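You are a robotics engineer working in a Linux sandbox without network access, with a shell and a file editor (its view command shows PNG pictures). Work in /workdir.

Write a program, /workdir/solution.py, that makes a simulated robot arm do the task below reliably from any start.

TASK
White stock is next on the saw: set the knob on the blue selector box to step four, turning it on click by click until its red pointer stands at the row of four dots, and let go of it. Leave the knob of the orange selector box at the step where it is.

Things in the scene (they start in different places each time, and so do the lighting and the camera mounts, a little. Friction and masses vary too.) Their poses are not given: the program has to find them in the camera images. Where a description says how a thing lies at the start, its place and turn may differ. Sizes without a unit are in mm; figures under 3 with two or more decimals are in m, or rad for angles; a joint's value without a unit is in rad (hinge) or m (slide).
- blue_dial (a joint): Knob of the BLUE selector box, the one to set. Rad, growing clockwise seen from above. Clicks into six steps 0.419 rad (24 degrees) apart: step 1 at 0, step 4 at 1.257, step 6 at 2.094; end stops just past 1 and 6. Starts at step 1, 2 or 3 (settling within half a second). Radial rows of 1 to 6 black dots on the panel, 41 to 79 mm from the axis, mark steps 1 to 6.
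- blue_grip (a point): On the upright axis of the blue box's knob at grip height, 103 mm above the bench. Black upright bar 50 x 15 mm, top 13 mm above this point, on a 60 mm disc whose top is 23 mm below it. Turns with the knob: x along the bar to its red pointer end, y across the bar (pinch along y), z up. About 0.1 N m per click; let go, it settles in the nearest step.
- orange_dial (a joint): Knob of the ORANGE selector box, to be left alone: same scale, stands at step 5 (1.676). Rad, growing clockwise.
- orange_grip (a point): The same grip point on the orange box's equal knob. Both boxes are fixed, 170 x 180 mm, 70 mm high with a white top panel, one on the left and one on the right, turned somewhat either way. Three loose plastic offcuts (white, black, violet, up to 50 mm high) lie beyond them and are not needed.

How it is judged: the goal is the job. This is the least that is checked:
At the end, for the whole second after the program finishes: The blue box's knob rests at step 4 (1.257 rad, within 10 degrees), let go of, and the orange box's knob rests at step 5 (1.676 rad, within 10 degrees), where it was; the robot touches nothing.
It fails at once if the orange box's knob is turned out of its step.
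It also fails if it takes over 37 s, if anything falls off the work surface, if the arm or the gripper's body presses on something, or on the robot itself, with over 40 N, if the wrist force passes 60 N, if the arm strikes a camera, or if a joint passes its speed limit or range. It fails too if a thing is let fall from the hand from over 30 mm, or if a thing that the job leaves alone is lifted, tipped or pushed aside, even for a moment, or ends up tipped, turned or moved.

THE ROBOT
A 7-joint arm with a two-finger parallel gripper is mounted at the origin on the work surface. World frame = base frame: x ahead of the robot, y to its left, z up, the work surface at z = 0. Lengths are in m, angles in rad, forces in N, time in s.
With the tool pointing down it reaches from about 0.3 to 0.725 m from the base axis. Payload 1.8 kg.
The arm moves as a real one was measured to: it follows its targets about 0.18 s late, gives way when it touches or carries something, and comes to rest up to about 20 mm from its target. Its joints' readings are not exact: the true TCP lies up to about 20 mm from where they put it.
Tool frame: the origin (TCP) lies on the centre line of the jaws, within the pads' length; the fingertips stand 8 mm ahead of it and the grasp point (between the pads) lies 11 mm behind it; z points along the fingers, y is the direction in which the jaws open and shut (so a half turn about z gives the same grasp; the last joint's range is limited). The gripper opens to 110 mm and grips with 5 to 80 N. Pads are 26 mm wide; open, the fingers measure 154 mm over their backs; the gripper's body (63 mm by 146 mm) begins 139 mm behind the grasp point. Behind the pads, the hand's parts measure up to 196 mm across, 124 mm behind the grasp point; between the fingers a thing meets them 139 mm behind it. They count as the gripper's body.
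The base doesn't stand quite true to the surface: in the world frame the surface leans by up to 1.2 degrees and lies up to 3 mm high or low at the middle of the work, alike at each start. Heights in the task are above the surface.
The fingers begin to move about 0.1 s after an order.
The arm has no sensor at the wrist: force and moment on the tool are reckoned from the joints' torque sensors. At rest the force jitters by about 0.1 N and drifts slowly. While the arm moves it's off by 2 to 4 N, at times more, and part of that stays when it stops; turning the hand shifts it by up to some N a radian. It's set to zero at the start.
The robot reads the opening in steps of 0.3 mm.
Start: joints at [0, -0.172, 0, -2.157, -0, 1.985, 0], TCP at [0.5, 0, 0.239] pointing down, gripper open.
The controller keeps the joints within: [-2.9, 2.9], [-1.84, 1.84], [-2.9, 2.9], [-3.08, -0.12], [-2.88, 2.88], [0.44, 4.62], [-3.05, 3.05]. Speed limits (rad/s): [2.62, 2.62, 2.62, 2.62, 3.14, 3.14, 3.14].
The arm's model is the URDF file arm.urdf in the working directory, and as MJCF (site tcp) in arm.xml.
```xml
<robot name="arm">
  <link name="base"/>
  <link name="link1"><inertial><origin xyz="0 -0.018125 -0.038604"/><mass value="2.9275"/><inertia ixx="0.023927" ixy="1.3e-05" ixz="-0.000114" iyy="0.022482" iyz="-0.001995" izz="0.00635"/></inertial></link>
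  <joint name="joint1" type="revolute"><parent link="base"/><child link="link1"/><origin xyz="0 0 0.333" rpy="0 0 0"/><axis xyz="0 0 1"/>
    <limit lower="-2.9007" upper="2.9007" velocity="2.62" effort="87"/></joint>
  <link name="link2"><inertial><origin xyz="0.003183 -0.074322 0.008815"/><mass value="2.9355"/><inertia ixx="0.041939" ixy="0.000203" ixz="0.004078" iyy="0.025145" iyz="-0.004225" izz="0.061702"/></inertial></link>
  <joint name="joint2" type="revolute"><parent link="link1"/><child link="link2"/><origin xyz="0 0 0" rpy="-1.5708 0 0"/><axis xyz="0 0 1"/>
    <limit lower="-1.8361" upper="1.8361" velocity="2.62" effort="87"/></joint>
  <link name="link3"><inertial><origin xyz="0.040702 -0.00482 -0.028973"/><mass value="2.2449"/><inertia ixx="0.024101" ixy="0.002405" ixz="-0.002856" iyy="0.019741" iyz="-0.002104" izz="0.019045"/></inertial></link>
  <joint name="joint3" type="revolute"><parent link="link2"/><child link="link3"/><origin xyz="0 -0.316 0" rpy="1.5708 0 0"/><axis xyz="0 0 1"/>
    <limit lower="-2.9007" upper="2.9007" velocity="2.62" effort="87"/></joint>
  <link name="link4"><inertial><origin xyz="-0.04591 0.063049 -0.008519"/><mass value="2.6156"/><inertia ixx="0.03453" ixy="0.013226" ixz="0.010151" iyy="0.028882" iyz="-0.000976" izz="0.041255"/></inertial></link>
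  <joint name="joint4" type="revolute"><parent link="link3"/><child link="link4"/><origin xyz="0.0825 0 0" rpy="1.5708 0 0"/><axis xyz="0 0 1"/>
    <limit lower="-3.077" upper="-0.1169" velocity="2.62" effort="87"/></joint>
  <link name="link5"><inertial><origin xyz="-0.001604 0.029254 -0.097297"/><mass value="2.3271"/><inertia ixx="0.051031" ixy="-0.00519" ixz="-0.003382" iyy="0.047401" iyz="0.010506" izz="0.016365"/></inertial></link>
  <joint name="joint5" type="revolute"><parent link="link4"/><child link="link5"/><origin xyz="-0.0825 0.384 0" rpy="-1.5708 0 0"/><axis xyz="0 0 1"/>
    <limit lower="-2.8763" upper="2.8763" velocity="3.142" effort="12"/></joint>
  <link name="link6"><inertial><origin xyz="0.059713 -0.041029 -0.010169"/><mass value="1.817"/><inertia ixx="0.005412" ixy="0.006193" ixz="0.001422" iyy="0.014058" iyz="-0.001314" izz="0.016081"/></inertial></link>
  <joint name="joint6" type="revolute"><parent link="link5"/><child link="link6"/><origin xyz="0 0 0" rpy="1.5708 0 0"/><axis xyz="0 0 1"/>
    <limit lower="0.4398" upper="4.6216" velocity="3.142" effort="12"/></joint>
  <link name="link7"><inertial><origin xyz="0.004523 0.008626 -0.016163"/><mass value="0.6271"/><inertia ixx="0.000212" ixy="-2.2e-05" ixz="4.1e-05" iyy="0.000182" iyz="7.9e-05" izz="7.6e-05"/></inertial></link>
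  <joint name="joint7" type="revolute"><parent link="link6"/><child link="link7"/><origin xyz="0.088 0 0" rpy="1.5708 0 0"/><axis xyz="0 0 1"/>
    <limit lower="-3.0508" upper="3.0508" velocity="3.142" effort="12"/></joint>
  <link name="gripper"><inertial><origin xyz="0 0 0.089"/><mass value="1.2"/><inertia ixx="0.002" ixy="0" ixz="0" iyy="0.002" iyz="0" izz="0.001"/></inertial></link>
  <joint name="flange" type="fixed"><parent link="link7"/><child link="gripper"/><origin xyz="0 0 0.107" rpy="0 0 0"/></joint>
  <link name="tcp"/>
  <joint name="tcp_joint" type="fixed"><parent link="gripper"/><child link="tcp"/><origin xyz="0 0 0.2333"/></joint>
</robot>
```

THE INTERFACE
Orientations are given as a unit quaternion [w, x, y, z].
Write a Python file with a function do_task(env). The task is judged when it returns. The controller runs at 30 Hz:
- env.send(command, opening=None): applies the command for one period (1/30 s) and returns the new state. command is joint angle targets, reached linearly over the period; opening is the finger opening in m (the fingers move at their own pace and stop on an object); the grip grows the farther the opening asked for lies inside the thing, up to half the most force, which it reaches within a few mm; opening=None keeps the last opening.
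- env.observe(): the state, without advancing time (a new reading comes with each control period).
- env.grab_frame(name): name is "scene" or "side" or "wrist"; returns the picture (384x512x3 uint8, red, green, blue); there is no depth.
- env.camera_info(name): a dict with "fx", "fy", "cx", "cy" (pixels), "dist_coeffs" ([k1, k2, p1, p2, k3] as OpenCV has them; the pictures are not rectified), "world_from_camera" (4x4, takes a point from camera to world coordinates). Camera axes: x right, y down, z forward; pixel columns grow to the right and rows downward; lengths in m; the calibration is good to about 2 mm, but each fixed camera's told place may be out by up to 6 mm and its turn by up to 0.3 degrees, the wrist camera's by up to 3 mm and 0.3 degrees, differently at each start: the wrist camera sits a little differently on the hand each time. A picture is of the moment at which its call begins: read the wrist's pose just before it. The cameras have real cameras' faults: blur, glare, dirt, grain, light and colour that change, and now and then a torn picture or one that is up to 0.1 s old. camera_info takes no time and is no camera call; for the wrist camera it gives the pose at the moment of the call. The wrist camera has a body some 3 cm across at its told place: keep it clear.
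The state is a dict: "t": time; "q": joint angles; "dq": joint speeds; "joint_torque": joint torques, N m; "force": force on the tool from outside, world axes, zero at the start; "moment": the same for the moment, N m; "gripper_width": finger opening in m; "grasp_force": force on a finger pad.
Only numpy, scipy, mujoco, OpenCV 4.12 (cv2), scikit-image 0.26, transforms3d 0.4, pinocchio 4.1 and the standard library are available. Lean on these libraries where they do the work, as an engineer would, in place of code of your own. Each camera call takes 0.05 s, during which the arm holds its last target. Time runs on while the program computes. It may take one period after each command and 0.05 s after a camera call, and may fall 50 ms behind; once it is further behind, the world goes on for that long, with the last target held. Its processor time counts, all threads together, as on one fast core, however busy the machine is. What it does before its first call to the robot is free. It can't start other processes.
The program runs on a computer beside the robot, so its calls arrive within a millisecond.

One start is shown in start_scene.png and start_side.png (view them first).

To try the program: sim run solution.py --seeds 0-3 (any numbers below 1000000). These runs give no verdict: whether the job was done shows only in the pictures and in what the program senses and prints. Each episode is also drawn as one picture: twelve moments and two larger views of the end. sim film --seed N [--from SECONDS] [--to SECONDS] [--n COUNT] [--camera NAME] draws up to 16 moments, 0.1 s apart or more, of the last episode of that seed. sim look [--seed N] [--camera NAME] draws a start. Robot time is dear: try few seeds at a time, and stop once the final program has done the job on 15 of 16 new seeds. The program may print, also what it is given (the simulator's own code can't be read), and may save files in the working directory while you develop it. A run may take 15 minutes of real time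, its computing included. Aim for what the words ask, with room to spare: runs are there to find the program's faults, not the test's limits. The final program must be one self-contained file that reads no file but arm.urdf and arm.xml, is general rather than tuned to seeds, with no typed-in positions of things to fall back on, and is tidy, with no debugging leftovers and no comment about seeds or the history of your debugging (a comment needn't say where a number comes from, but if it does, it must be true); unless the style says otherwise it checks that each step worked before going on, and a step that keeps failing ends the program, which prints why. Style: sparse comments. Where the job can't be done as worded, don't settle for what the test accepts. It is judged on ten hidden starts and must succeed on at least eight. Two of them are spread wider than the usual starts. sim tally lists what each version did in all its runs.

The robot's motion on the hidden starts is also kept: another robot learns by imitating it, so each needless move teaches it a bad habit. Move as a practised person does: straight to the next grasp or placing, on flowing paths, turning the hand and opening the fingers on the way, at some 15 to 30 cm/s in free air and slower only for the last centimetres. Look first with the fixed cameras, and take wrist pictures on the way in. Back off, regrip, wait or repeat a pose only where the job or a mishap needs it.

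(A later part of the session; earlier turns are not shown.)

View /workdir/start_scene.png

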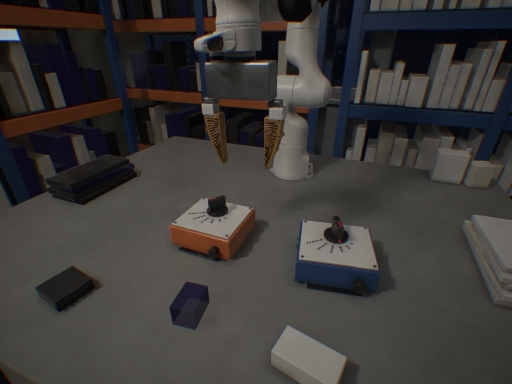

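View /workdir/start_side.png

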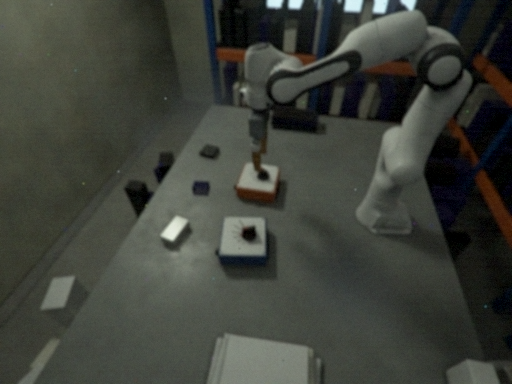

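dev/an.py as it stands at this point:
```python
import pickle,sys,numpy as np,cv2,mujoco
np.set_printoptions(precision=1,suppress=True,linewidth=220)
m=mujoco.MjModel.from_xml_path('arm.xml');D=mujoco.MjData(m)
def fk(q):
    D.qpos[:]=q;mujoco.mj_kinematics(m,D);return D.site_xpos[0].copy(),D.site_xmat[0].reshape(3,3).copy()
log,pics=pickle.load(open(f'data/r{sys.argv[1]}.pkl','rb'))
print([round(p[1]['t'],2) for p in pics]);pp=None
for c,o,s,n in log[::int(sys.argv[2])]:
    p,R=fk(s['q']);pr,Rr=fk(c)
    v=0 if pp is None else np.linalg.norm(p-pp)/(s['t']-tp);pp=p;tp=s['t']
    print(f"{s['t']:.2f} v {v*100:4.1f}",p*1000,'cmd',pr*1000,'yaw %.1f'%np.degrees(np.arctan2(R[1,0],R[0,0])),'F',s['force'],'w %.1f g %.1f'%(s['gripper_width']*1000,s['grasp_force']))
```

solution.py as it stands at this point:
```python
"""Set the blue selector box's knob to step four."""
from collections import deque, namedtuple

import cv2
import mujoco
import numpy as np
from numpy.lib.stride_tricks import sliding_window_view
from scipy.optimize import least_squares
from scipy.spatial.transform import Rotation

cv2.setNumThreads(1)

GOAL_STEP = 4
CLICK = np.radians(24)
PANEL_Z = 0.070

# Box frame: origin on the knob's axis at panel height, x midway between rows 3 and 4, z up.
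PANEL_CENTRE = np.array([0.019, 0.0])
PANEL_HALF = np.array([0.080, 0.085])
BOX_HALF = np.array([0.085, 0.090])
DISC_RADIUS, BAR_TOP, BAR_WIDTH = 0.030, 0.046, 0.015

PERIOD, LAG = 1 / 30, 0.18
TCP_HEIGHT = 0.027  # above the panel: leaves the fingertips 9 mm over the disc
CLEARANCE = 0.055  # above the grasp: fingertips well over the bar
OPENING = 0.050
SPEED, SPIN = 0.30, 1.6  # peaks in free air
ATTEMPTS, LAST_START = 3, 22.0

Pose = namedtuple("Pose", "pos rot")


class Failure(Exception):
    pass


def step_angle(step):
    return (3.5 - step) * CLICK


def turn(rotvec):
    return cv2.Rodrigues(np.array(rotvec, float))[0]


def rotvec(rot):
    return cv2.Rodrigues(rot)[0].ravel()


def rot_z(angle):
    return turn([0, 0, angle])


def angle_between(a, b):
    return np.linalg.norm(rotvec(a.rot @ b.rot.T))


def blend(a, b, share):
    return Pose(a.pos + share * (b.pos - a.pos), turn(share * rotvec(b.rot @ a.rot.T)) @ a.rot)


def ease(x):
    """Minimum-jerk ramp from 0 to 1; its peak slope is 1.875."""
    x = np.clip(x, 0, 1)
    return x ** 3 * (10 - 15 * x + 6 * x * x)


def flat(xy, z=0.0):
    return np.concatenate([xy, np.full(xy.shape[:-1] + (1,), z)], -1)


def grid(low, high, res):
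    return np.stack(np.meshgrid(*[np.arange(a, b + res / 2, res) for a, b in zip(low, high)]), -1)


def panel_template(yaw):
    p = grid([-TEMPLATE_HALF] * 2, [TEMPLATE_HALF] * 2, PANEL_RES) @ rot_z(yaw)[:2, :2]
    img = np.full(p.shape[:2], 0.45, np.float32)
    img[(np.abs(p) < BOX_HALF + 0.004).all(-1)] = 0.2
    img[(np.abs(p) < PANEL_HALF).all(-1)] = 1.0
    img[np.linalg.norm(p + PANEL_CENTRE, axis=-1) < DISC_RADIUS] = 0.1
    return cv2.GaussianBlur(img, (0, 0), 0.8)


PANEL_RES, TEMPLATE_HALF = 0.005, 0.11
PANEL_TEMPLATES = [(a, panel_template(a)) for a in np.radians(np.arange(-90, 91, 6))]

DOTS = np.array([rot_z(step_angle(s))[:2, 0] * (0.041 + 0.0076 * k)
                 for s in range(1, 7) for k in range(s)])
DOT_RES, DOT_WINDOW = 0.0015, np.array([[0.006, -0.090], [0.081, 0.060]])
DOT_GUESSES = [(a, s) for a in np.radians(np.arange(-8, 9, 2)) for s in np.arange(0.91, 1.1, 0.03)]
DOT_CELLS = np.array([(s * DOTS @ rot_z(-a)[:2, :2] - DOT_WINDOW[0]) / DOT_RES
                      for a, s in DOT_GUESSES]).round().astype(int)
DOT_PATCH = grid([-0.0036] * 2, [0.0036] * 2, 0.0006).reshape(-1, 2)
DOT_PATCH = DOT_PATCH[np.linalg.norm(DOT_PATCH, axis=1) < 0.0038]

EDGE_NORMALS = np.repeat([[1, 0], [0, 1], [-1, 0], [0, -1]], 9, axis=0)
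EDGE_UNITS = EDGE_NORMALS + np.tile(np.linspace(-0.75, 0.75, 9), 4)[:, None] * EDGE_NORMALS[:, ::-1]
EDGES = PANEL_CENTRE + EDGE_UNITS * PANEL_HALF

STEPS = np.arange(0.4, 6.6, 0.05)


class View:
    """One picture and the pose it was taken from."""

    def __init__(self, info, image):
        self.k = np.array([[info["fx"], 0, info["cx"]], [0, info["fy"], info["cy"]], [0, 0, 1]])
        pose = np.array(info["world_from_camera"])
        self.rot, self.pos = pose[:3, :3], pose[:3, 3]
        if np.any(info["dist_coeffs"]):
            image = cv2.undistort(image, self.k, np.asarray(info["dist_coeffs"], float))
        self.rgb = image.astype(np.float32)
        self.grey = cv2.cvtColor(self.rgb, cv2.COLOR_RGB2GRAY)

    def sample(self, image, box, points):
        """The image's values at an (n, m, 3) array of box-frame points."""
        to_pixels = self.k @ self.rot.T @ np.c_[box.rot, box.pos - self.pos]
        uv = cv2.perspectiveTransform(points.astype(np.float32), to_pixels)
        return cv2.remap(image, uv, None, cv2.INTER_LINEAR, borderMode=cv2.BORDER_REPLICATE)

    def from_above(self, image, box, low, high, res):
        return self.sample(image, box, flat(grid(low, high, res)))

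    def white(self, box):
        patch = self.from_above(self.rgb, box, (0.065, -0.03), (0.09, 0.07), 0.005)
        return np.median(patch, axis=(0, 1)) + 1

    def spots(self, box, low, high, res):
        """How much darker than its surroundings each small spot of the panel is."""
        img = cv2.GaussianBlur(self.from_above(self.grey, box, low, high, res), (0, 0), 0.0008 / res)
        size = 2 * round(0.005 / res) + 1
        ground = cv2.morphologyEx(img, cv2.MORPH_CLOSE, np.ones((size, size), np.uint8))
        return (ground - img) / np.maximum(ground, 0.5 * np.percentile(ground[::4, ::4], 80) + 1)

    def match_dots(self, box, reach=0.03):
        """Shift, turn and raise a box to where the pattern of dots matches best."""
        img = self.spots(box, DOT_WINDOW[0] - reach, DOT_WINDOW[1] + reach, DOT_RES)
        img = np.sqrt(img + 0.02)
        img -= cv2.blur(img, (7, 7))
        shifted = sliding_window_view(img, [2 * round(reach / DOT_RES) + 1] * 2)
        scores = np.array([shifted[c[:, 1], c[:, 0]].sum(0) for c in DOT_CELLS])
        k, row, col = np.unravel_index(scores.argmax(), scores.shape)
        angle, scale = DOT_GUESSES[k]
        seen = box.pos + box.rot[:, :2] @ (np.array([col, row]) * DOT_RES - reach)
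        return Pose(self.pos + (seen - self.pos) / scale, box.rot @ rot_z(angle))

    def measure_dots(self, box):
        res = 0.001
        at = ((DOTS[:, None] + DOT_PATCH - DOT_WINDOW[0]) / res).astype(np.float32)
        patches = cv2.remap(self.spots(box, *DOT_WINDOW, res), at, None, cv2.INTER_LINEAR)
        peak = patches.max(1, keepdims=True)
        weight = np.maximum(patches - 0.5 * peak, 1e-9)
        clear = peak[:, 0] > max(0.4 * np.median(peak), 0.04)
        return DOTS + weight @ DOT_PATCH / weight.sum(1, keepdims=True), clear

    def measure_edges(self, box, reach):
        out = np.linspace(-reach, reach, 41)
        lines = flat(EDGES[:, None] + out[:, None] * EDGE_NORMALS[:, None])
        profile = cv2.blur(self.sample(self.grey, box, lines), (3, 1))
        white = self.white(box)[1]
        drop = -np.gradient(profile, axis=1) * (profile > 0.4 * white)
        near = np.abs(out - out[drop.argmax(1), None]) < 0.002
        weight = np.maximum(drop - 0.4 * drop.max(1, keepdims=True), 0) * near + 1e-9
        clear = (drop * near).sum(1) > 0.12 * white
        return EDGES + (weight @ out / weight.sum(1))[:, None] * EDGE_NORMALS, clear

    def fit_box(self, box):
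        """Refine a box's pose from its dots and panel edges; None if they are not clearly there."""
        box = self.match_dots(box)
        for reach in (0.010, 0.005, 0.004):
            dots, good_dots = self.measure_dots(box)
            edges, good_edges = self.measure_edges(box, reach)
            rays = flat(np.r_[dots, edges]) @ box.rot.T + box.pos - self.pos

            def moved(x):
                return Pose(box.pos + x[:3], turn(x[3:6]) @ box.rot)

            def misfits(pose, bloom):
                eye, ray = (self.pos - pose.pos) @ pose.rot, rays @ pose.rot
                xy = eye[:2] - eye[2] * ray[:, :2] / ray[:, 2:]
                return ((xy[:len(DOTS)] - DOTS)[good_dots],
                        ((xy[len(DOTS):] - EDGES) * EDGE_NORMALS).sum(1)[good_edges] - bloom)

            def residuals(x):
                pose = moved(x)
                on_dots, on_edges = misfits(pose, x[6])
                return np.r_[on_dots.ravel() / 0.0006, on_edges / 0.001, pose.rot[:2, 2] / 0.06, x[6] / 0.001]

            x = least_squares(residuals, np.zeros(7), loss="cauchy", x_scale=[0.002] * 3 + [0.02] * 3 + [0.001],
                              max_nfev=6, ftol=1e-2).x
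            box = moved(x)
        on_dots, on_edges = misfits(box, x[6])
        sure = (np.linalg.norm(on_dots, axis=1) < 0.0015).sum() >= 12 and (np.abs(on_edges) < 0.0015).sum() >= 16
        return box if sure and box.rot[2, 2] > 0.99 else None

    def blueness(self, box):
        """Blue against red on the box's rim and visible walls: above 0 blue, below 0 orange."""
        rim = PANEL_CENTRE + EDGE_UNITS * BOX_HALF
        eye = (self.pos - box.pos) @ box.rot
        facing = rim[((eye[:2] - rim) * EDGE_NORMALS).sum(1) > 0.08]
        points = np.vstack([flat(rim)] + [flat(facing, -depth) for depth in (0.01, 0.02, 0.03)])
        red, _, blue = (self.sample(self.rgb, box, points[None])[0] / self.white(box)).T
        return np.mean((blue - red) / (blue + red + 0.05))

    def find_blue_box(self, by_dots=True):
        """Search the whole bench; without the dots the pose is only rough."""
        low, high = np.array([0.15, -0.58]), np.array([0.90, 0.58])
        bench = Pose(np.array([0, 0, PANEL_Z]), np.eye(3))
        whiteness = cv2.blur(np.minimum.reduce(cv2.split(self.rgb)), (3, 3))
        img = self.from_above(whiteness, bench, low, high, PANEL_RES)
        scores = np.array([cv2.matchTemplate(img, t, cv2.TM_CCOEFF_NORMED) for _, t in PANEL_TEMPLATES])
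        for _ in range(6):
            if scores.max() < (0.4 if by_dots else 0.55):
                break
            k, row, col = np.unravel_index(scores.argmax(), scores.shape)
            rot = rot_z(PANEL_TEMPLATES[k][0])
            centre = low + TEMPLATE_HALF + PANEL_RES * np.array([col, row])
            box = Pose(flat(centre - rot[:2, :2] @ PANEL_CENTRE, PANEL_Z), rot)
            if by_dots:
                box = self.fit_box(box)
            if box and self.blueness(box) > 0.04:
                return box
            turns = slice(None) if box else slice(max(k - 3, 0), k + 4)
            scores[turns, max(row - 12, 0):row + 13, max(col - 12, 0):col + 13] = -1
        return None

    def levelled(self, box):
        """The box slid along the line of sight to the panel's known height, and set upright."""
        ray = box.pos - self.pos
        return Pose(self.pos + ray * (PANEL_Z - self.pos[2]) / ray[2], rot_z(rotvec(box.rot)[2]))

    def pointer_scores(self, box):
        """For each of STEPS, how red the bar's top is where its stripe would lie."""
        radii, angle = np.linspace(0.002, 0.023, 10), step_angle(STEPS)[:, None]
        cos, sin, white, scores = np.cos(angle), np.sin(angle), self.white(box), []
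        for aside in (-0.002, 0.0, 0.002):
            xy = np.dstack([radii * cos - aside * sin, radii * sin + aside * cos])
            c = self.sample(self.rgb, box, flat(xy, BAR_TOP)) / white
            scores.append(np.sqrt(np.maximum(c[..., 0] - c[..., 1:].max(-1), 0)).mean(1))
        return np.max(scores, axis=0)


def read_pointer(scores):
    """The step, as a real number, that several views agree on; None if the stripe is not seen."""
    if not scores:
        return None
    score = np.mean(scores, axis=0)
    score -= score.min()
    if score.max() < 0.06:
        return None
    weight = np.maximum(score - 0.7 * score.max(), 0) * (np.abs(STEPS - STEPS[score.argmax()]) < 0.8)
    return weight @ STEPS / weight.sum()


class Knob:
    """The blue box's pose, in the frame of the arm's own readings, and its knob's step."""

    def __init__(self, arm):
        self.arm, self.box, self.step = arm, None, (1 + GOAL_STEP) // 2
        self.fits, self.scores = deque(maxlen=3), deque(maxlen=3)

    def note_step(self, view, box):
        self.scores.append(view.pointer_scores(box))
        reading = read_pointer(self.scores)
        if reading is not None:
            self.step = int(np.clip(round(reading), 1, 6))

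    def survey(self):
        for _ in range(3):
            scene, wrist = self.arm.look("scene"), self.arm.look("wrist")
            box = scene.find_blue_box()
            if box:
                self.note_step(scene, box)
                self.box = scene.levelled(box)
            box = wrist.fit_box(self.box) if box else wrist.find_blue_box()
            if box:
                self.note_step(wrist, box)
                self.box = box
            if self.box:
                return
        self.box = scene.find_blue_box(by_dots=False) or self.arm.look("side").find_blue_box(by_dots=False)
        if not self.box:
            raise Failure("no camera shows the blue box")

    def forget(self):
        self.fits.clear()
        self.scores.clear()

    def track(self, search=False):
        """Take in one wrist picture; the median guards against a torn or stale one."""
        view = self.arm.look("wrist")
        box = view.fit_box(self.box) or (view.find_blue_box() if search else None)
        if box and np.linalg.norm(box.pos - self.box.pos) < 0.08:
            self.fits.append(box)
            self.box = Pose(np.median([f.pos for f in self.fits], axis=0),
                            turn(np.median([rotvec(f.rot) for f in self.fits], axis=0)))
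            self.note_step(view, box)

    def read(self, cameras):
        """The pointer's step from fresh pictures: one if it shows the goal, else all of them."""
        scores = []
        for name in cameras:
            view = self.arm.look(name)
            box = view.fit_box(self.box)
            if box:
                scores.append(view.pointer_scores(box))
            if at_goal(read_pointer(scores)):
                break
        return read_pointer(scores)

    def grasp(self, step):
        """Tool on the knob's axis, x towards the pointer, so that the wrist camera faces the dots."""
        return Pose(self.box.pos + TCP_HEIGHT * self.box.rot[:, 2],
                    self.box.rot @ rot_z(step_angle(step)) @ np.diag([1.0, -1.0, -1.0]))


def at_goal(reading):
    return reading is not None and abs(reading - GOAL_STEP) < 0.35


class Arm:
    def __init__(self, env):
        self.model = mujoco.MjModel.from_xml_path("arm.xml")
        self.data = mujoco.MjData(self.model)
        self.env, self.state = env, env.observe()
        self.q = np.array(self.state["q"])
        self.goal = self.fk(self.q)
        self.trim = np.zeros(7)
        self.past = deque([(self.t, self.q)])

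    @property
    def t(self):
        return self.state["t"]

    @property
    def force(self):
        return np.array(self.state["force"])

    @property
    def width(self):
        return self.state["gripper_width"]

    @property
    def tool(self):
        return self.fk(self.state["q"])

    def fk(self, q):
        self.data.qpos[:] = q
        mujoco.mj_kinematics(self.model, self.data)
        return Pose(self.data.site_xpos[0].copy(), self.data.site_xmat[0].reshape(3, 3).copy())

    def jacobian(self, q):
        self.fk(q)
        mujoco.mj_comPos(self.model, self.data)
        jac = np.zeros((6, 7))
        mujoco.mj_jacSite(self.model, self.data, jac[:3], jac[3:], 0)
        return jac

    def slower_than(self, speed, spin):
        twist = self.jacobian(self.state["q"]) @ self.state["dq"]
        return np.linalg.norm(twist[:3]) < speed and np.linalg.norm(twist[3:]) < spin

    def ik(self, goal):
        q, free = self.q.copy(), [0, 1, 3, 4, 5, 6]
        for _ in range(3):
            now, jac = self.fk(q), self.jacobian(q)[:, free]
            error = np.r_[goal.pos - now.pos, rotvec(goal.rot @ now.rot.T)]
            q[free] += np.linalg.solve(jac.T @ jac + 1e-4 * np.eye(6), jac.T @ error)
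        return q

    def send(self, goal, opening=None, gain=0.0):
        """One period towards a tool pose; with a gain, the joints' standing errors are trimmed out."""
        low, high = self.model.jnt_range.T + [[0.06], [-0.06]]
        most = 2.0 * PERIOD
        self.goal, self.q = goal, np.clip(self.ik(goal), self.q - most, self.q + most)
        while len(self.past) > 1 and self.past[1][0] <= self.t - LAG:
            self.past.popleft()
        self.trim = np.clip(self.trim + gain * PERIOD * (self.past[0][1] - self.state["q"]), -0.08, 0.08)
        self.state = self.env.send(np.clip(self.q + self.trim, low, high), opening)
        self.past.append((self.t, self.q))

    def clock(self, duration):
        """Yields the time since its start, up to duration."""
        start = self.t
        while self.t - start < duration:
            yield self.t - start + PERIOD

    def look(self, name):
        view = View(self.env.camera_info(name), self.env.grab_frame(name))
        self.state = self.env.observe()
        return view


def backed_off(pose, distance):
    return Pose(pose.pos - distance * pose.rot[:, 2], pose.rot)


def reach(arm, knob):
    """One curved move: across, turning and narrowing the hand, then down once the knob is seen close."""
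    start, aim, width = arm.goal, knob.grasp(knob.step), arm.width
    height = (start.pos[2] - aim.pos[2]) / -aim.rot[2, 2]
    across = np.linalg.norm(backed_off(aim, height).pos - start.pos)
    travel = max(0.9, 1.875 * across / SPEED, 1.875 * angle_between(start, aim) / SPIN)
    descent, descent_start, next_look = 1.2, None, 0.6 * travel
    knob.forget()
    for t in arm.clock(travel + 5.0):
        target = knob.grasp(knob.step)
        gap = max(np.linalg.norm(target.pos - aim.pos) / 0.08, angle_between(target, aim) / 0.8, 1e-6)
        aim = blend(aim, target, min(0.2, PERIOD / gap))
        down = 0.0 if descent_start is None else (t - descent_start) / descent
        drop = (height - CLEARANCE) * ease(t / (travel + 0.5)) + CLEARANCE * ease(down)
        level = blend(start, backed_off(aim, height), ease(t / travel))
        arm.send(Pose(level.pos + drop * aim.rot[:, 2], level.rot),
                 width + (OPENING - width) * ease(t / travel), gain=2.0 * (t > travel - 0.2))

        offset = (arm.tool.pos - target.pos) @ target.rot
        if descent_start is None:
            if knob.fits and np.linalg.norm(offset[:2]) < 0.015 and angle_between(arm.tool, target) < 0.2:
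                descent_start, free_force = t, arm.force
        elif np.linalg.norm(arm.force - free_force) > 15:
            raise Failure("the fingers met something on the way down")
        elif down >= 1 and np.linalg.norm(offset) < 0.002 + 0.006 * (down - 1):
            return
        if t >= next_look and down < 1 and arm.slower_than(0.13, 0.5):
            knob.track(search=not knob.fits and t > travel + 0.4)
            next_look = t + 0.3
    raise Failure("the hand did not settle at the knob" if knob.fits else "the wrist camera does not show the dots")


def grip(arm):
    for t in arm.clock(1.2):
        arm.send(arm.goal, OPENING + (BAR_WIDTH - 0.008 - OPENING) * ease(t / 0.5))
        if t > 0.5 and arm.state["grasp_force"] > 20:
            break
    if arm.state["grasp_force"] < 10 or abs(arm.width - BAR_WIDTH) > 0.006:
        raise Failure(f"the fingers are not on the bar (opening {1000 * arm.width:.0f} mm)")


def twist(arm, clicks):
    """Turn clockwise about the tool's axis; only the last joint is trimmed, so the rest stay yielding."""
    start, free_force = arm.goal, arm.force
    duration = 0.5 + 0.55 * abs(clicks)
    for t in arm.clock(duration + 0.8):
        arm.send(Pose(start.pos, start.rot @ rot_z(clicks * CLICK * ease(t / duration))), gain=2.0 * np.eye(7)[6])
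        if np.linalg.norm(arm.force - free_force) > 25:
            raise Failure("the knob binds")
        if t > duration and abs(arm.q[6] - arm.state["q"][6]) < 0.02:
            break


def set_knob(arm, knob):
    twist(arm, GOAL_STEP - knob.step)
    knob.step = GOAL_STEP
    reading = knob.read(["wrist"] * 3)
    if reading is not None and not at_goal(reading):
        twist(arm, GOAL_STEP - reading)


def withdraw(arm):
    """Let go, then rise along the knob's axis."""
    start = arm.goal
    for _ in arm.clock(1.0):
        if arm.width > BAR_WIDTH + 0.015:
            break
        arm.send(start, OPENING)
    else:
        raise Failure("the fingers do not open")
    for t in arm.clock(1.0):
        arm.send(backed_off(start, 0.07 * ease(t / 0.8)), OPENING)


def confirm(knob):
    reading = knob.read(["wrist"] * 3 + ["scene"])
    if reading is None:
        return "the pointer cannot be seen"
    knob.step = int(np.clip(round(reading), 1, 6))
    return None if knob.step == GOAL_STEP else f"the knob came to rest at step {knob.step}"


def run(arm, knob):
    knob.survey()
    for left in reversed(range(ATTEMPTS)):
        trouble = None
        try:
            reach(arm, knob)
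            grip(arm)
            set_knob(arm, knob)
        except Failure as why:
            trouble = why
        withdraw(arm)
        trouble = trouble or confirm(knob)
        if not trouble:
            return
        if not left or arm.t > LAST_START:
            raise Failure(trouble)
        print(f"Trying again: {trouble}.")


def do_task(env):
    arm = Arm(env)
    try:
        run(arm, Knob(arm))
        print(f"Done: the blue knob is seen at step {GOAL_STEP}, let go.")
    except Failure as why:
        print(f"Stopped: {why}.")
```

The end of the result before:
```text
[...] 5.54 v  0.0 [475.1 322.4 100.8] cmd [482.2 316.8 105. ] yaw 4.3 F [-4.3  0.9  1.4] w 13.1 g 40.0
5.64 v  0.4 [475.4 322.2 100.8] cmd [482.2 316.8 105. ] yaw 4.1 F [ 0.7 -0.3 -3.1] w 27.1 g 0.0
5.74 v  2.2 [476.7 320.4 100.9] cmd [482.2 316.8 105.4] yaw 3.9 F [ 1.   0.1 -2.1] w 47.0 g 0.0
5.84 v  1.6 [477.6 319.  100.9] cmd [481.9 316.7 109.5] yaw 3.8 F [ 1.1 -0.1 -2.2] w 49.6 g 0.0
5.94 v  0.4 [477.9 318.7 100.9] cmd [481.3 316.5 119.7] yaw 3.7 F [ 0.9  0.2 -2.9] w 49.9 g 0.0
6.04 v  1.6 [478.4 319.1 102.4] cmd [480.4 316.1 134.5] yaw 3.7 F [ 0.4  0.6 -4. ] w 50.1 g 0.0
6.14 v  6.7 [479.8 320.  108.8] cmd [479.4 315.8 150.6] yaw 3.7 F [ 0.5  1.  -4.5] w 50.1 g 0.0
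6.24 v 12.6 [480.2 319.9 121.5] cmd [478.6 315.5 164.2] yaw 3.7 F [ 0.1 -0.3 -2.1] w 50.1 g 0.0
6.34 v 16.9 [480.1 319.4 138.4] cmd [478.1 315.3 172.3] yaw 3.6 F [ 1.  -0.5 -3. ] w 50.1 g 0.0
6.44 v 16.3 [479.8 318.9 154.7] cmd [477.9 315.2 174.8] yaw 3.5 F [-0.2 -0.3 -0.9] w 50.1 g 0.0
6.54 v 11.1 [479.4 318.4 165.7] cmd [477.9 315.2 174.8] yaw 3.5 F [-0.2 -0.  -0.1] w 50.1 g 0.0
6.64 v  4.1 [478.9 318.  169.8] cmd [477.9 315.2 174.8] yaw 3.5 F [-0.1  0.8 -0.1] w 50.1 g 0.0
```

```bash
cd /workdir; sed -i 's/ease(t \/ (travel + 0.5))/ease(t \/ (travel + 0.7))/; s/gain=2.0 \* (t > travel - 0.2)/gain=2.0 * (t > travel - 0.4)/; s/np.linalg.norm(offset\[:2\]) < 0.015/np.linalg.norm(offset[:2]) < 0.03/; s/descent, descent_start, next_look = 1.2,/descent, descent_start, next_look = 1.3,/' solution.py
# fault A: no dots at the survey, rough pose turned a quarter
cat solution.py dev/rec.py > dev/fa.py; cat >> dev/fa.py <<'E'
def _s(self):
    b=self.arm.look("scene").find_blue_box(by_dots=False); self.box=Pose(b.pos,b.rot@rot_z(1.5))
Knob.survey=_s
E
# fault B: first attempt stops one click short and the held check is blind
cat solution.py dev/rec.py > dev/fb.py; cat >> dev/fb.py <<'E'
_sk=set_knob;_n=[0]
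def set_knob(arm,knob):
    _n[0]+=1
    if _n[0]==1: twist(arm,GOAL_STEP-knob.step-1)
    else: _sk(arm,knob)
E
sim run dev/fa.py --seeds 7-7; sim run dev/fb.py --seeds 0-0; python dev/an.py 4 5;python dev/an.py 5 4
```

```text
seed 7: ran (11.31 s, 0.06 s of it while the program computed)
  peaks (forces smoothed over 0.04 s; joint_speed as a share of its limit): {'wrist_N': 9.44, 'joint_speed': 0.53}
  printed:
      fit None
      fit None
      fit None
      fit ([0.5555, 0.2381, 0.0643], [-1.2, -2.2, 3.9], 4.8)
      fit ([0.508, -0.0684, 0.0768], [-1.1, -2.0, 3.4], 2.01)
      fit ([0.5081, -0.0684, 0.0766], [-0.7, -2.1, 3.4], 1.94)
      fit ([0.5057, -0.0696, 0.0745], [-1.5, -3.5, 3.7], 2.03)
      fit ([0.5055, -0.0693, 0.0748], [-1.4, -3.5, 3.6], 2.05)
      fit ([0.505, -0.0688, 0.0719], [-1.4, -3.7, 3.7], 2.05)
      fit ([0.5051, -0.067, 0.0754], [-1.2, -3.3, 3.8], 2.05)
      fit ([0.5044, -0.0655, 0.076], [-1.4, -2.1, 3.2], 3.9)
      fit ([0.5047, -0.0679, 0.0752], [-1.5, -3.4, 3.5], 3.96)
    Done: the blue knob is seen at step 4, let go.
    rec 4
seed 7 drawn, picture: /workdir/pics/film_13_7.png
1 run
seed 0: ran (12.36 s, 0.06 s of it while the program computed)
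  peaks (forces smoothed over 0.04 s; joint_speed as a share of its limit): {'wrist_N': 7.61, 'joint_speed': 0.24}
  printed:
      fit ([0.5378, 0.1974, 0.0704], [-0.1, 0.4, 4.7], 4.89)
      fit ([0.5825, -0.2422, 0.0596], [-1.1, 0.1, -18.8], 1.71)
      fit ([0.6109, -0.2393, 0.0817], [-1.4, -2.1, -18.8], 2.09)
      fit ([0.6053, -0.2412, 0.0767], [-1.1, -2.8, -18.7], 2.09)
      fit ([0.6051, -0.2408, 0.0771], [-1.6, -2.9, -18.6], 2.05)
      fit ([0.6049, -0.2403, 0.077], [-1.6, -2.9, -18.5], 2.07)
      fit ([0.6049, -0.2393, 0.0773], [-1.4, -2.7, -18.4], 2.04)
      fit ([0.6049, -0.2385, 0.077], [-1.3, -2.7, -18.3], 2.01)
      fit ([0.6041, -0.2393, 0.0773], [-2.0, -3.4, -18.6], 3.03)
      fit ([0.6043, -0.2395, 0.0765], [-1.8, -3.0, -18.5], 3.0)
      fit ([0.6043, -0.2395, 0.0765], [-1.8, -3.0, -18.5], 3.02)
      fit ([0.5845, -0.2395, 0.0613], [-0.9, -0.4, -19.0], 2.79)
    Trying again: the knob came to rest at step 3.
      fit ([0.6044, -0.2394, 0.0766], [-2.0, -3.0, -18.6], 3.02)
      fit ([0.6044, -0.2393, 0.0766], [-1.8, -3.1, -18.6], 3.0)
      fit ([0.6043, -0.2391, 0.0763], [-1.8, -3.1, -18.6], 2.99)
      fit ([0.6043, -0.2381, 0.0777], [-1.3, -2.4, -18.5], 2.96)
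      fit ([0.6041, -0.2373, 0.0776], [-1.4, -2.5, -18.4], 3.0)
      fit ([0.6039, -0.236, 0.0777], [-1.4, -2.2, -18.5], 3.89)
      fit ([0.6043, -0.2381, 0.0768], [-1.7, -3.0, -18.6], 3.94)
    Done: the blue knob is seen at step 4, let go.
    rec 5
seed 0 drawn, picture: /workdir/pics/film_14_0.png
1 run
[0.0, 2.45, 2.77, 3.08, 3.39, 5.28, 5.59, 5.91, 6.22, 8.71, 9.96]
0.08 v  0.0 [498.9   0.  237.2] cmd [498.9   0.  237.2] yaw 0.0 F [-0.1  0.1  0.1] w 110.4 g 0.0
0.25 v  0.4 [498.5   0.  236.7] cmd [498.9  -0.2 237. ] yaw 0.0 F [-0.   0.5  0.5] w 110.4 g 0.0
0.42 v  0.7 [497.8   0.  235.8] cmd [498.8  -1.3 236.2] yaw 0.0 F [0.4 0.2 0.6] w 109.9 g 0.0
0.58 v  0.5 [497.3   0.  235.1] cmd [498.7  -3.5 234.5] yaw 1.9 F [0.8 0.5 1.2] w 108.6 g 0.0
0.75 v  1.0 [496.3  -0.  233.8] cmd [498.5  -7.  231.5] yaw 6.7 F [0.4 2.3 1.9] w 106.0 g 0.0
0.92 v  2.0 [495.1  -1.8 231.3] cmd [498.3 -11.8 227.3] yaw 14.3 F [0.1 3.5 1.5] w 102.1 g 0.0
1.08 v  3.8 [494.9  -6.8 227.2] cmd [498.  -17.6 222. ] yaw 24.7 F [1.1 3.6 0.6] w 96.8 g 0.0
1.25 v  5.0 [494.6 -13.1 221.8] cmd [497.7 -24.1 215.6] yaw 37.3 F [-1.3  2.4  0.3] w 90.3 g 0.0
1.42 v  5.6 [494.3 -19.8 215.3] cmd [497.4 -30.9 208.4] yaw 51.6 F [-2.1  1.5  2.3] w 83.5 g 0.0
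1.58 v  6.0 [493.8 -26.7 208. ] cmd [497.1 -37.5 200.6] yaw 66.6 F [-2.   1.3  0.8] w 76.2 g 0.0
1.75 v  6.2 [493.3 -33.4 200.1] cmd [496.8 -43.6 192.6] yaw 81.4 F [-3.  -0.7  2.4] w 69.4 g 0.0
1.92 v  6.1 [492.8 -39.5 192. ] cmd [496.5 -48.7 184.7] yaw 95.0 F [-2.9  2.3  0.1] w 63.2 g 0.0
2.08 v  5.7 [492.3 -44.6 183.9] cmd [496.3 -52.6 177.1] yaw 106.6 F [-3.8  2.3  1.1] w 57.9 g 0.0
2.25 v  5.1 [492.  -48.4 176.3] cmd [496.2 -55.2 170.3] yaw 115.7 F [-4.6  1.4 -0.1] w 54.0 g 0.0
2.42 v  4.4 [492.  -50.9 169.4] cmd [497.6 -57.8 165.2] yaw 121.9 F [-3.7  1.3  0.6] w 51.7 g 0.0
2.63 v  3.4 [493.3 -53.4 162.7] cmd [498.7 -59.5 159.7] yaw 126.1 F [-4.2  2.8  0.7] w 50.1 g 0.0
2.85 v  2.5 [494.5 -54.8 157.6] cmd [499.5 -60.5 156.2] yaw 127.6 F [-2.7  2.5  2. ] w 50.1 g 0.0
3.02 v  1.6 [495.  -55.4 155. ] cmd [499.9 -61.1 154.5] yaw 127.9 F [-2.8  2.1  2.1] w 50.1 g 0.0
3.29 v  0.9 [495.4 -56.2 152.7] cmd [500.7 -62.1 154.1] yaw 128.0 F [-2.5  2.4  1.3] w 50.1 g 0.0
3.51 v  1.5 [496.2 -59.5 152.7] cmd [501.6 -63.1 154.6] yaw 123.7 F [-2.9  0.5  0.8] w 50.1 g 0.0
3.67 v  1.0 [497.  -60.8 152.9] cmd [502.5 -63.4 155.1] yaw 118.1 F [-5.2  1.8 -0.4] w 50.1 g 0.0
3.84 v  0.7 [498.2 -61.1 153.2] cmd [503.2 -63.6 155.7] yaw 110.5 F [-4.5  0.6 -2.1] w 50.1 g 0.0
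4.01 v  0.7 [499.3 -61.4 153.4] cmd [503.8 -64.1 156.4] yaw 102.6 F [-3.9  1.6 -0.9] w 50.1 g 0.0
4.17 v  0.8 [500.4 -62.1 153.6] cmd [504.3 -64.6 157.3] yaw 94.7 F [-4.4  0.7 -0.5] w 50.1 g 0.0
4.34 v  0.8 [501.4 -63.  153.9] cmd [504.7 -65.2 158.2] yaw 86.9 F [-4.6  0.8 -0.2] w 50.1 g 0.0
4.51 v  0.8 [502.4 -63.7 154.2] cmd [505.  -65.8 159.2] yaw 79.2 F [-2.3  1.9 -0.1] w 50.1 g 0.0
4.67 v  0.7 [503.4 -64.2 154.5] cmd [505.3 -66.4 160.3] yaw 71.5 F [-2.6  3.7  0.3] w 50.1 g 0.0
4.84 v  0.6 [504.3 -64.6 154.8] cmd [505.5 -67.1 161.5] yaw 63.8 F [-2.3  2.5  2.3] w 50.1 g 0.0
5.01 v  0.6 [505.2 -64.8 155. ] cmd [505.7 -68.  162.8] yaw 56.1 F [-2.2  1.6  2.1] w 50.1 g 0.0
5.17 v  0.5 [505.9 -64.9 155.4] cmd [505.6 -68.8 164. ] yaw 48.5 F [-2.7  1.6  1.7] w 50.1 g 0.0
5.39 v  0.7 [506.5 -65.  156.9] cmd [505.3 -69.5 162. ] yaw 42.5 F [-2.7  0.8  0.3] w 50.1 g 0.0
5.56 v  0.4 [506.8 -65.  156.3] cmd [505.1 -70.2 154.8] yaw 40.7 F [-2.8  1.7  0.2] w 50.1 g 0.0
5.78 v  3.1 [505.4 -64.9 149.6] cmd [503.3 -71.4 137.6] yaw 39.6 F [-0.4  1.4  2.7] w 50.1 g 0.0
5.99 v  7.4 [502.7 -65.7 133.7] cmd [503.4 -72.3 120.1] yaw 39.4 F [-0.7  0.9  2. ] w 50.1 g 0.0
6.16 v  7.9 [500.2 -66.1 120.9] cmd [504.3 -73.  109.6] yaw 39.5 F [-1.   1.2  1.9] w 50.1 g 0.0
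6.38 v  6.5 [500.5 -67.  107. ] cmd [505.4 -73.4 104.7] yaw 39.6 F [-2.4  1.4  2.4] w 50.1 g 0.0
6.54 v  2.9 [501.1 -67.3 102.2] cmd [506.3 -73.7 104.3] yaw 39.6 F [-1.4  1.2  3.4] w 50.1 g 0.0
6.71 v  0.5 [501.2 -67.5 101.5] cmd [506.4 -73.8 104.3] yaw 39.7 F [-0.8  1.4  4.1] w 49.9 g 0.0
6.88 v  0.1 [501.3 -67.6 101.6] cmd [506.4 -73.8 104.3] yaw 39.7 F [-0.9  1.3  4.1] w 40.2 g 0.0
7.04 v  0.0 [501.3 -67.6 101.6] cmd [506.4 -73.8 104.3] yaw 39.7 F [-0.9  1.3  4. ] w 16.7 g 0.0
7.21 v  0.0 [501.4 -67.6 101.6] cmd [506.4 -73.8 104.3] yaw 39.7 F [-1.2  1.8  4.7] w 13.1 g 40.0
7.38 v  0.0 [501.4 -67.6 101.6] cmd [506.4 -73.8 104.3] yaw 39.4 F [-1.4  2.4  5. ] w 13.1 g 40.0
7.54 v  0.0 [501.4 -67.6 101.6] cmd [506.4 -73.8 104.3] yaw 37.5 F [-2.8  2.2  6. ] w 13.1 g 40.0
7.71 v  0.2 [501.3 -67.3 101.5] cmd [506.4 -73.8 104.3] yaw 32.9 F [-5.   3.  10.1] w 13.1 g 40.0
7.88 v  0.4 [501.  -66.7 101.5] cmd [506.4 -73.8 104.3] yaw 25.8 F [-5.1  3.  10. ] w 13.1 g 40.0
8.04 v  0.4 [500.7 -66.1 101.4] cmd [506.4 -73.8 104.3] yaw 17.2 F [-4.6  1.7  8.1] w 13.1 g 40.0
8.21 v  0.4 [500.6 -65.4 101.4] cmd [506.4 -73.8 104.3] yaw 8.7 F [-6.3  0.8  6.4] w 13.1 g 40.0
8.38 v  0.4 [500.6 -64.8 101.4] cmd [506.4 -73.8 104.3] yaw 1.2 F [-4.6  0.4  7.1] w 12.8 g 40.0
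8.54 v  0.2 [500.6 -64.4 101.4] cmd [506.4 -73.8 104.3] yaw -4.2 F [-5.2  0.3  7.6] w 13.1 g 40.0
8.71 v  0.1 [500.6 -64.2 101.4] cmd [506.4 -73.8 104.3] yaw -7.0 F [-5.4  0.4  7.2] w 13.1 g 40.0
8.93 v  0.2 [501.  -64.4 101.4] cmd [506.4 -73.8 104.3] yaw -7.9 F [ 0.2 -2.2 -0.3] w 27.1 g 0.0
9.09 v  1.5 [501.8 -66.7 101.7] cmd [506.3 -73.8 106.7] yaw -8.1 F [ 0.1 -0.5 -0.2] w 49.3 g 0.0
9.26 v  0.3 [501.8 -67.2 101.8] cmd [505.2 -73.8 123.5] yaw -8.2 F [-0.3 -0.1 -0.6] w 49.9 g 0.0
9.43 v  4.5 [504.9 -67.7 108.6] cmd [503.4 -73.8 149.9] yaw -8.2 F [-0.7 -0.5 -2.7] w 50.1 g 0.0
9.59 v 13.7 [505.7 -68.2 131.4] cmd [502.1 -73.7 169.5] yaw -8.2 F [-0.5  1.6 -0.6] w 50.1 g 0.0
9.76 v 15.8 [505.3 -68.6 157.8] cmd [501.8 -73.7 174. ] yaw -8.3 F [-0.9 -0.9  1.5] w 50.1 g 0.0
9.93 v  6.6 [504.4 -68.6 168.7] cmd [501.8 -73.7 174. ] yaw -8.3 F [-0.3 -1.1  0.8] w 50.1 g 0.0
[0.0, 0.05, 1.62, 1.94, 2.26, 2.58, 2.89, 5.94, 5.99, 6.04, 6.09, 6.71, 7.03, 7.34, 7.66, 7.97, 9.76, 11.01]
0.19 v  0.0 [498.9   0.  237.2] cmd [498.9  -0.  237.2] yaw 0.0 F [0.  0.  0.1] w 110.4 g 0.0
0.33 v  0.3 [498.7   0.  236.9] cmd [501.2  -5.1 236.6] yaw 0.0 F [-0.1 -0.6  0.4] w 110.4 g 0.0
0.46 v  0.9 [498.4  -0.4 235.8] cmd [507.1 -18.  235.1] yaw -0.0 F [-0.5 -0.3  0.6] w 108.8 g 0.0
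0.59 v  5.0 [498.9  -6.6 233.5] cmd [517.2 -40.  232.2] yaw 0.4 F [-0.6  2.2 -1. ] w 105.7 g 0.0
0.72 v 13.7 [503.8 -23.9 230.1] cmd [530.9 -69.9 227.9] yaw 1.6 F [-1.1  2.9 -1.3] w 100.0 g 0.0
0.86 v 21.9 [514.4 -50.9 226.7] cmd [ 547.  -104.8  222.3] yaw 3.4 F [-0.7  1.6  0.5] w 92.4 g 0.0
0.99 v 27.4 [529.  -84.1 222.2] cmd [ 563.7 -141.2  215.6] yaw 5.7 F [ 0.2  2.5 -0.8] w 83.5 g 0.0
1.12 v 30.1 [ 545.3 -120.3  215.9] cmd [ 579.3 -175.1  208.1] yaw 8.2 F [-1.4  1.6 -0.8] w 74.1 g 0.0
1.26 v 29.6 [ 561.3 -155.4  207.9] cmd [ 592.2 -203.   200.3] yaw 10.6 F [-0.8  0.3  0.8] w 65.5 g 0.0
1.39 v 26.1 [ 575.6 -185.8  198.9] cmd [ 603.3 -223.4  193.1] yaw 12.7 F [-2.2  1.8 -1.8] w 58.5 g 0.0
1.52 v 20.8 [ 587.6 -209.2  190.1] cmd [ 610.8 -235.1  186.9] yaw 14.4 F [-2.   1.   0.3] w 53.5 g 0.0
1.71 v 13.3 [ 600.5 -227.2  180.1] cmd [ 613.4 -240.3  178.5] yaw 16.0 F [-2.2  1.3 -1. ] w 50.4 g 0.0
1.84 v  6.6 [ 606.  -231.2  174.4] cmd [ 611.6 -242.9  171.7] yaw 16.6 F [-1.5  1.7 -1.2] w 50.1 g 0.0
2.02 v  4.5 [ 609.8 -235.   168. ] cmd [ 610.6 -244.6  162.3] yaw 17.1 F [-0.8  3.1 -1.9] w 50.1 g 0.0
2.16 v  4.0 [ 610.4 -237.7  163.4] cmd [ 608.7 -245.4  152.3] yaw 17.2 F [-1.   2.8 -2.2] w 50.1 g 0.0
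2.34 v  6.8 [ 608.9 -239.5  151.1] cmd [ 607.3 -245.6  137.2] yaw 17.3 F [-2.   2.  -1.8] w 50.1 g 0.0
2.48 v  8.3 [ 607.2 -239.7  140.2] cmd [ 606.2 -245.4  125.8] yaw 17.4 F [-2.4  1.2 -1.2] w 50.1 g 0.0
2.66 v  9.1 [ 605.5 -239.7  123.6] cmd [ 605.7 -245.3  114.2] yaw 17.5 F [-1.2  0.6 -1. ] w 50.1 g 0.0
2.79 v  7.2 [ 604.6 -239.5  114. ] cmd [ 605.3 -245.1  109.1] yaw 17.6 F [-1.9  0.7 -0.9] w 50.1 g 0.0
2.98 v  4.5 [ 603.9 -239.4  105.7] cmd [ 605.2 -244.9  107.5] yaw 17.6 F [-1.2  0.7 -0.6] w 50.1 g 0.0
3.11 v  1.3 [ 603.6 -239.3  104.1] cmd [ 605.2 -244.6  107.5] yaw 17.6 F [-0.5  0.9 -0.9] w 50.1 g 0.0
3.24 v  0.0 [ 603.6 -239.3  104.1] cmd [ 605.2 -244.6  107.5] yaw 17.6 F [-0.5  0.5 -0.6] w 48.5 g 0.0
3.38 v  0.0 [ 603.6 -239.2  104.1] cmd [ 605.2 -244.6  107.5] yaw 17.6 F [-0.6  0.5 -0.7] w 35.8 g 0.0
3.51 v  1.2 [ 603.2 -237.7  103.8] cmd [ 605.2 -244.6  107.5] yaw 17.7 F [-5.2  7.7  4.9] w 16.7 g 3.9
3.64 v  1.1 [ 602.9 -236.2  103.7] cmd [ 605.2 -244.6  107.5] yaw 18.0 F [-3.3  2.6  0.8] w 12.8 g 40.0
3.77 v  0.0 [ 602.9 -236.2  103.7] cmd [ 605.2 -244.6  107.5] yaw 18.0 F [-3.4  2.6  0.9] w 12.8 g 40.0
3.91 v  0.1 [ 602.8 -236.2  103.7] cmd [ 605.2 -244.6  107.5] yaw 17.9 F [-3.   3.4  0.7] w 12.8 g 40.0
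4.04 v  0.0 [ 602.9 -236.2  103.7] cmd [ 605.2 -244.6  107.5] yaw 16.2 F [-3.8  4.1  1.5] w 13.1 g 40.0
4.17 v  0.2 [ 602.9 -236.   103.7] cmd [ 605.2 -244.6  107.5] yaw 12.2 F [-5.2  5.3  3.4] w 13.1 g 40.0
4.31 v  0.3 [ 602.9 -235.6  103.7] cmd [ 605.2 -244.6  107.5] yaw 6.7 F [-3.8  4.3  2.3] w 12.8 g 40.0
4.44 v  0.3 [ 602.8 -235.3  103.7] cmd [ 605.2 -244.6  107.5] yaw 1.5 F [-4.6  4.   1.8] w 12.8 g 40.0
4.58 v  0.2 [ 602.8 -235.   103.7] cmd [ 605.2 -244.6  107.5] yaw -2.5 F [-4.2  3.8  3. ] w 12.8 g 40.0
4.71 v  0.1 [ 602.8 -234.9  103.7] cmd [ 605.2 -244.6  107.5] yaw -4.6 F [-4.7  4.   3.8] w 12.8 g 40.0
4.84 v  0.0 [ 602.8 -234.8  103.7] cmd [ 605.2 -244.6  107.5] yaw -5.5 F [-4.7  3.8  3.2] w 12.8 g 40.0
4.97 v  1.6 [ 603.4 -236.9  104. ] cmd [ 605.2 -244.6  107.6] yaw -5.8 F [-1.2  0.9 -2.2] w 44.1 g 0.0
5.11 v  2.3 [ 602.8 -239.9  104.1] cmd [ 604.9 -244.5  112. ] yaw -6.1 F [-1.1  0.8 -1.7] w 49.6 g 0.0
5.24 v  0.7 [ 602.5 -240.7  104.3] cmd [ 604.1 -244.2  126.7] yaw -6.2 F [-1.2  0.7 -1.9] w 49.9 g 0.0
5.38 v  3.9 [ 604.3 -241.4  109.1] cmd [ 603.  -243.7  147.9] yaw -6.2 F [-1.5  1.  -3.1] w 50.1 g 0.0
5.51 v 11.7 [ 605.6 -242.1  124.7] cmd [ 602.1 -243.3  166.7] yaw -6.2 F [-0.3 -0.6 -4.1] w 50.1 g 0.0
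5.64 v 17.0 [ 605.  -242.2  147.4] cmd [ 601.6 -243.1  176.2] yaw -6.2 F [-1.   0.4 -2.5] w 50.1 g 0.0
5.78 v 14.1 [ 604.1 -242.   166.2] cmd [ 601.5 -243.   177.3] yaw -6.2 F [-0.3  0.2 -1.2] w 50.1 g 0.0
5.91 v  5.2 [ 603.4 -241.8  173.1] cmd [ 601.5 -243.   177.3] yaw -6.3 F [ 0.2  0.7 -1.8] w 50.1 g 0.0
6.24 v  0.2 [ 602.8 -241.6  172.9] cmd [ 601.5 -243.   177.3] yaw -6.3 F [ 0.7  0.8 -2.6] w 50.1 g 0.0
6.38 v  0.0 [ 602.8 -241.6  172.9] cmd [ 601.5 -243.   177. ] yaw -6.3 F [ 0.8  0.9 -2.6] w 50.1 g 0.0
6.51 v  0.0 [ 602.8 -241.6  172.9] cmd [ 601.6 -242.9  176.1] yaw -6.3 F [ 0.7  0.8 -2.5] w 50.1 g 0.0
6.64 v  0.1 [ 602.8 -241.6  172.8] cmd [ 601.7 -242.9  174.6] yaw -6.3 F [ 0.7  0.8 -2.3] w 50.1 g 0.0
6.83 v  0.7 [ 602.5 -241.5  171.6] cmd [ 601.1 -241.2  171.7] yaw -6.3 F [ 0.3  1.2 -1.9] w 50.1 g 0.0
6.96 v  1.5 [ 602.1 -241.   169.8] cmd [ 600.6 -239.6  168.1] yaw -6.2 F [-0.2  1.  -1. ] w 50.1 g 0.0
7.14 v  2.5 [ 601.8 -239.1  165.7] cmd [ 600.6 -238.7  159. ] yaw -6.3 F [-0.7  1.5 -0.2] w 50.1 g 0.0
7.28 v  4.1 [ 600.4 -237.7  160.7] cmd [ 600.8 -238.3  148.9] yaw -6.4 F [ 1.   1.4 -0.4] w 50.1 g 0.0
7.46 v  6.9 [ 598.4 -235.9  148.3] cmd [ 602.1 -238.6  133. ] yaw -6.5 F [ 0.7 -0.5 -1.3] w 50.1 g 0.0
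7.59 v  8.5 [ 599.3 -235.8  137.1] cmd [ 603.3 -239.1  121.8] yaw -6.5 F [ 1.4  1.3 -0.5] w 50.1 g 0.0
7.78 v  9.5 [ 601.1 -236.   119.7] cmd [ 604.4 -239.7  111.1] yaw -6.5 F [ 1.8  2.4 -1.5] w 50.1 g 0.0
7.91 v  7.0 [ 601.9 -236.1  110.4] cmd [ 604.9 -240.2  107.3] yaw -6.5 F [ 2.1  1.6 -0.4] w 50.1 g 0.0
8.09 v  3.7 [ 602.8 -236.3  103.6] cmd [ 605.1 -240.4  107. ] yaw -6.5 F [ 1.6  1.6 -0.1] w 50.1 g 0.0
8.22 v  0.4 [ 602.9 -236.2  103. ] cmd [ 605.1 -240.4  107.2] yaw -6.5 F [1.5 1.3 0.6] w 50.1 g 0.0
8.36 v  0.0 [ 602.9 -236.2  103. ] cmd [ 605.1 -240.4  107.2] yaw -6.5 F [1.3 1.1 0.3] w 46.7 g 0.0
8.49 v  0.0 [ 602.9 -236.2  103. ] cmd [ 605.1 -240.4  107.2] yaw -6.5 F [1.4 1.1 0.6] w 31.1 g 0.0
8.62 v  1.5 [ 603.5 -234.3  102.9] cmd [ 605.1 -240.4  107.2] yaw -6.4 F [-2.9 -1.2  2.5] w 13.3 g 32.5
8.76 v  0.2 [ 603.4 -234.5  102.9] cmd [ 605.1 -240.4  107.2] yaw -6.4 F [-2.4  1.9  3.3] w 13.1 g 40.0
8.89 v  0.0 [ 603.4 -234.5  102.9] cmd [ 605.1 -240.4  107.2] yaw -6.6 F [-2.4  2.1  3.2] w 12.8 g 40.0
9.03 v  0.0 [ 603.4 -234.5  102.9] cmd [ 605.1 -240.4  107.2] yaw -8.0 F [-2.7  1.4  3.3] w 13.1 g 40.0
9.16 v  0.1 [ 603.5 -234.3  102.9] cmd [ 605.1 -240.4  107.2] yaw -11.3 F [-3.   2.2  3.1] w 13.1 g 40.0
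9.29 v  0.2 [ 603.6 -234.1  102.9] cmd [ 605.1 -240.4  107.2] yaw -16.0 F [-2.8  1.6  4.5] w 13.1 g 40.0
9.43 v  0.2 [ 603.6 -233.8  102.9] cmd [ 605.1 -240.4  107.2] yaw -21.2 F [-3.1  1.5  3.4] w 13.1 g 40.0
9.56 v  0.2 [ 603.7 -233.6  102.9] cmd [ 605.1 -240.4  107.2] yaw -25.5 F [-1.9  0.9  2.7] w 13.1 g 40.0
9.69 v  0.1 [ 603.8 -233.4  102.9] cmd [ 605.1 -240.4  107.2] yaw -28.2 F [-2.1 -0.1  2.8] w 13.1 g 40.0
9.88 v  0.0 [ 603.8 -233.3  102.9] cmd [ 605.1 -240.4  107.2] yaw -29.7 F [-1.7 -0.3  3. ] w 13.1 g 40.0
10.01 v  0.2 [ 603.8 -233.6  102.9] cmd [ 605.1 -240.4  107.2] yaw -29.9 F [ 1.  -3.4  0.1] w 38.1 g 0.0
10.14 v  0.7 [ 603.5 -234.6  103. ] cmd [ 605.  -240.4  109.7] yaw -29.9 F [ 1.7 -2.4  0.1] w 49.3 g 0.0
10.28 v  0.2 [ 603.4 -234.8  103. ] cmd [ 604.3 -240.1  121.9] yaw -30.0 F [ 1.8 -2.6 -0.1] w 49.9 g 0.0
10.41 v  2.6 [ 604.6 -235.3  106.2] cmd [ 603.3 -239.5  142.2] yaw -30.0 F [ 1.4 -1.6 -1.8] w 50.1 g 0.0
10.54 v 10.0 [ 606.3 -236.1  119.4] cmd [ 602.3 -239.   162.4] yaw -30.0 F [ 1.1 -1.  -2.8] w 50.1 g 0.0
10.68 v 16.6 [ 605.9 -236.3  141.5] cmd [ 601.6 -238.7  174.6] yaw -30.0 F [ 2.4 -1.5 -1.4] w 50.1 g 0.0
10.81 v 15.7 [ 604.9 -236.3  162.4] cmd [ 601.5 -238.7  177.1] yaw -30.1 F [ 1.3 -0.6  0.6] w 50.1 g 0.0
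10.94 v  7.5 [ 604.1 -236.1  172.3] cmd [ 601.5 -238.7  177.1] yaw -30.1 F [ 1.   0.1 -0.6] w 50.1 g 0.0
```

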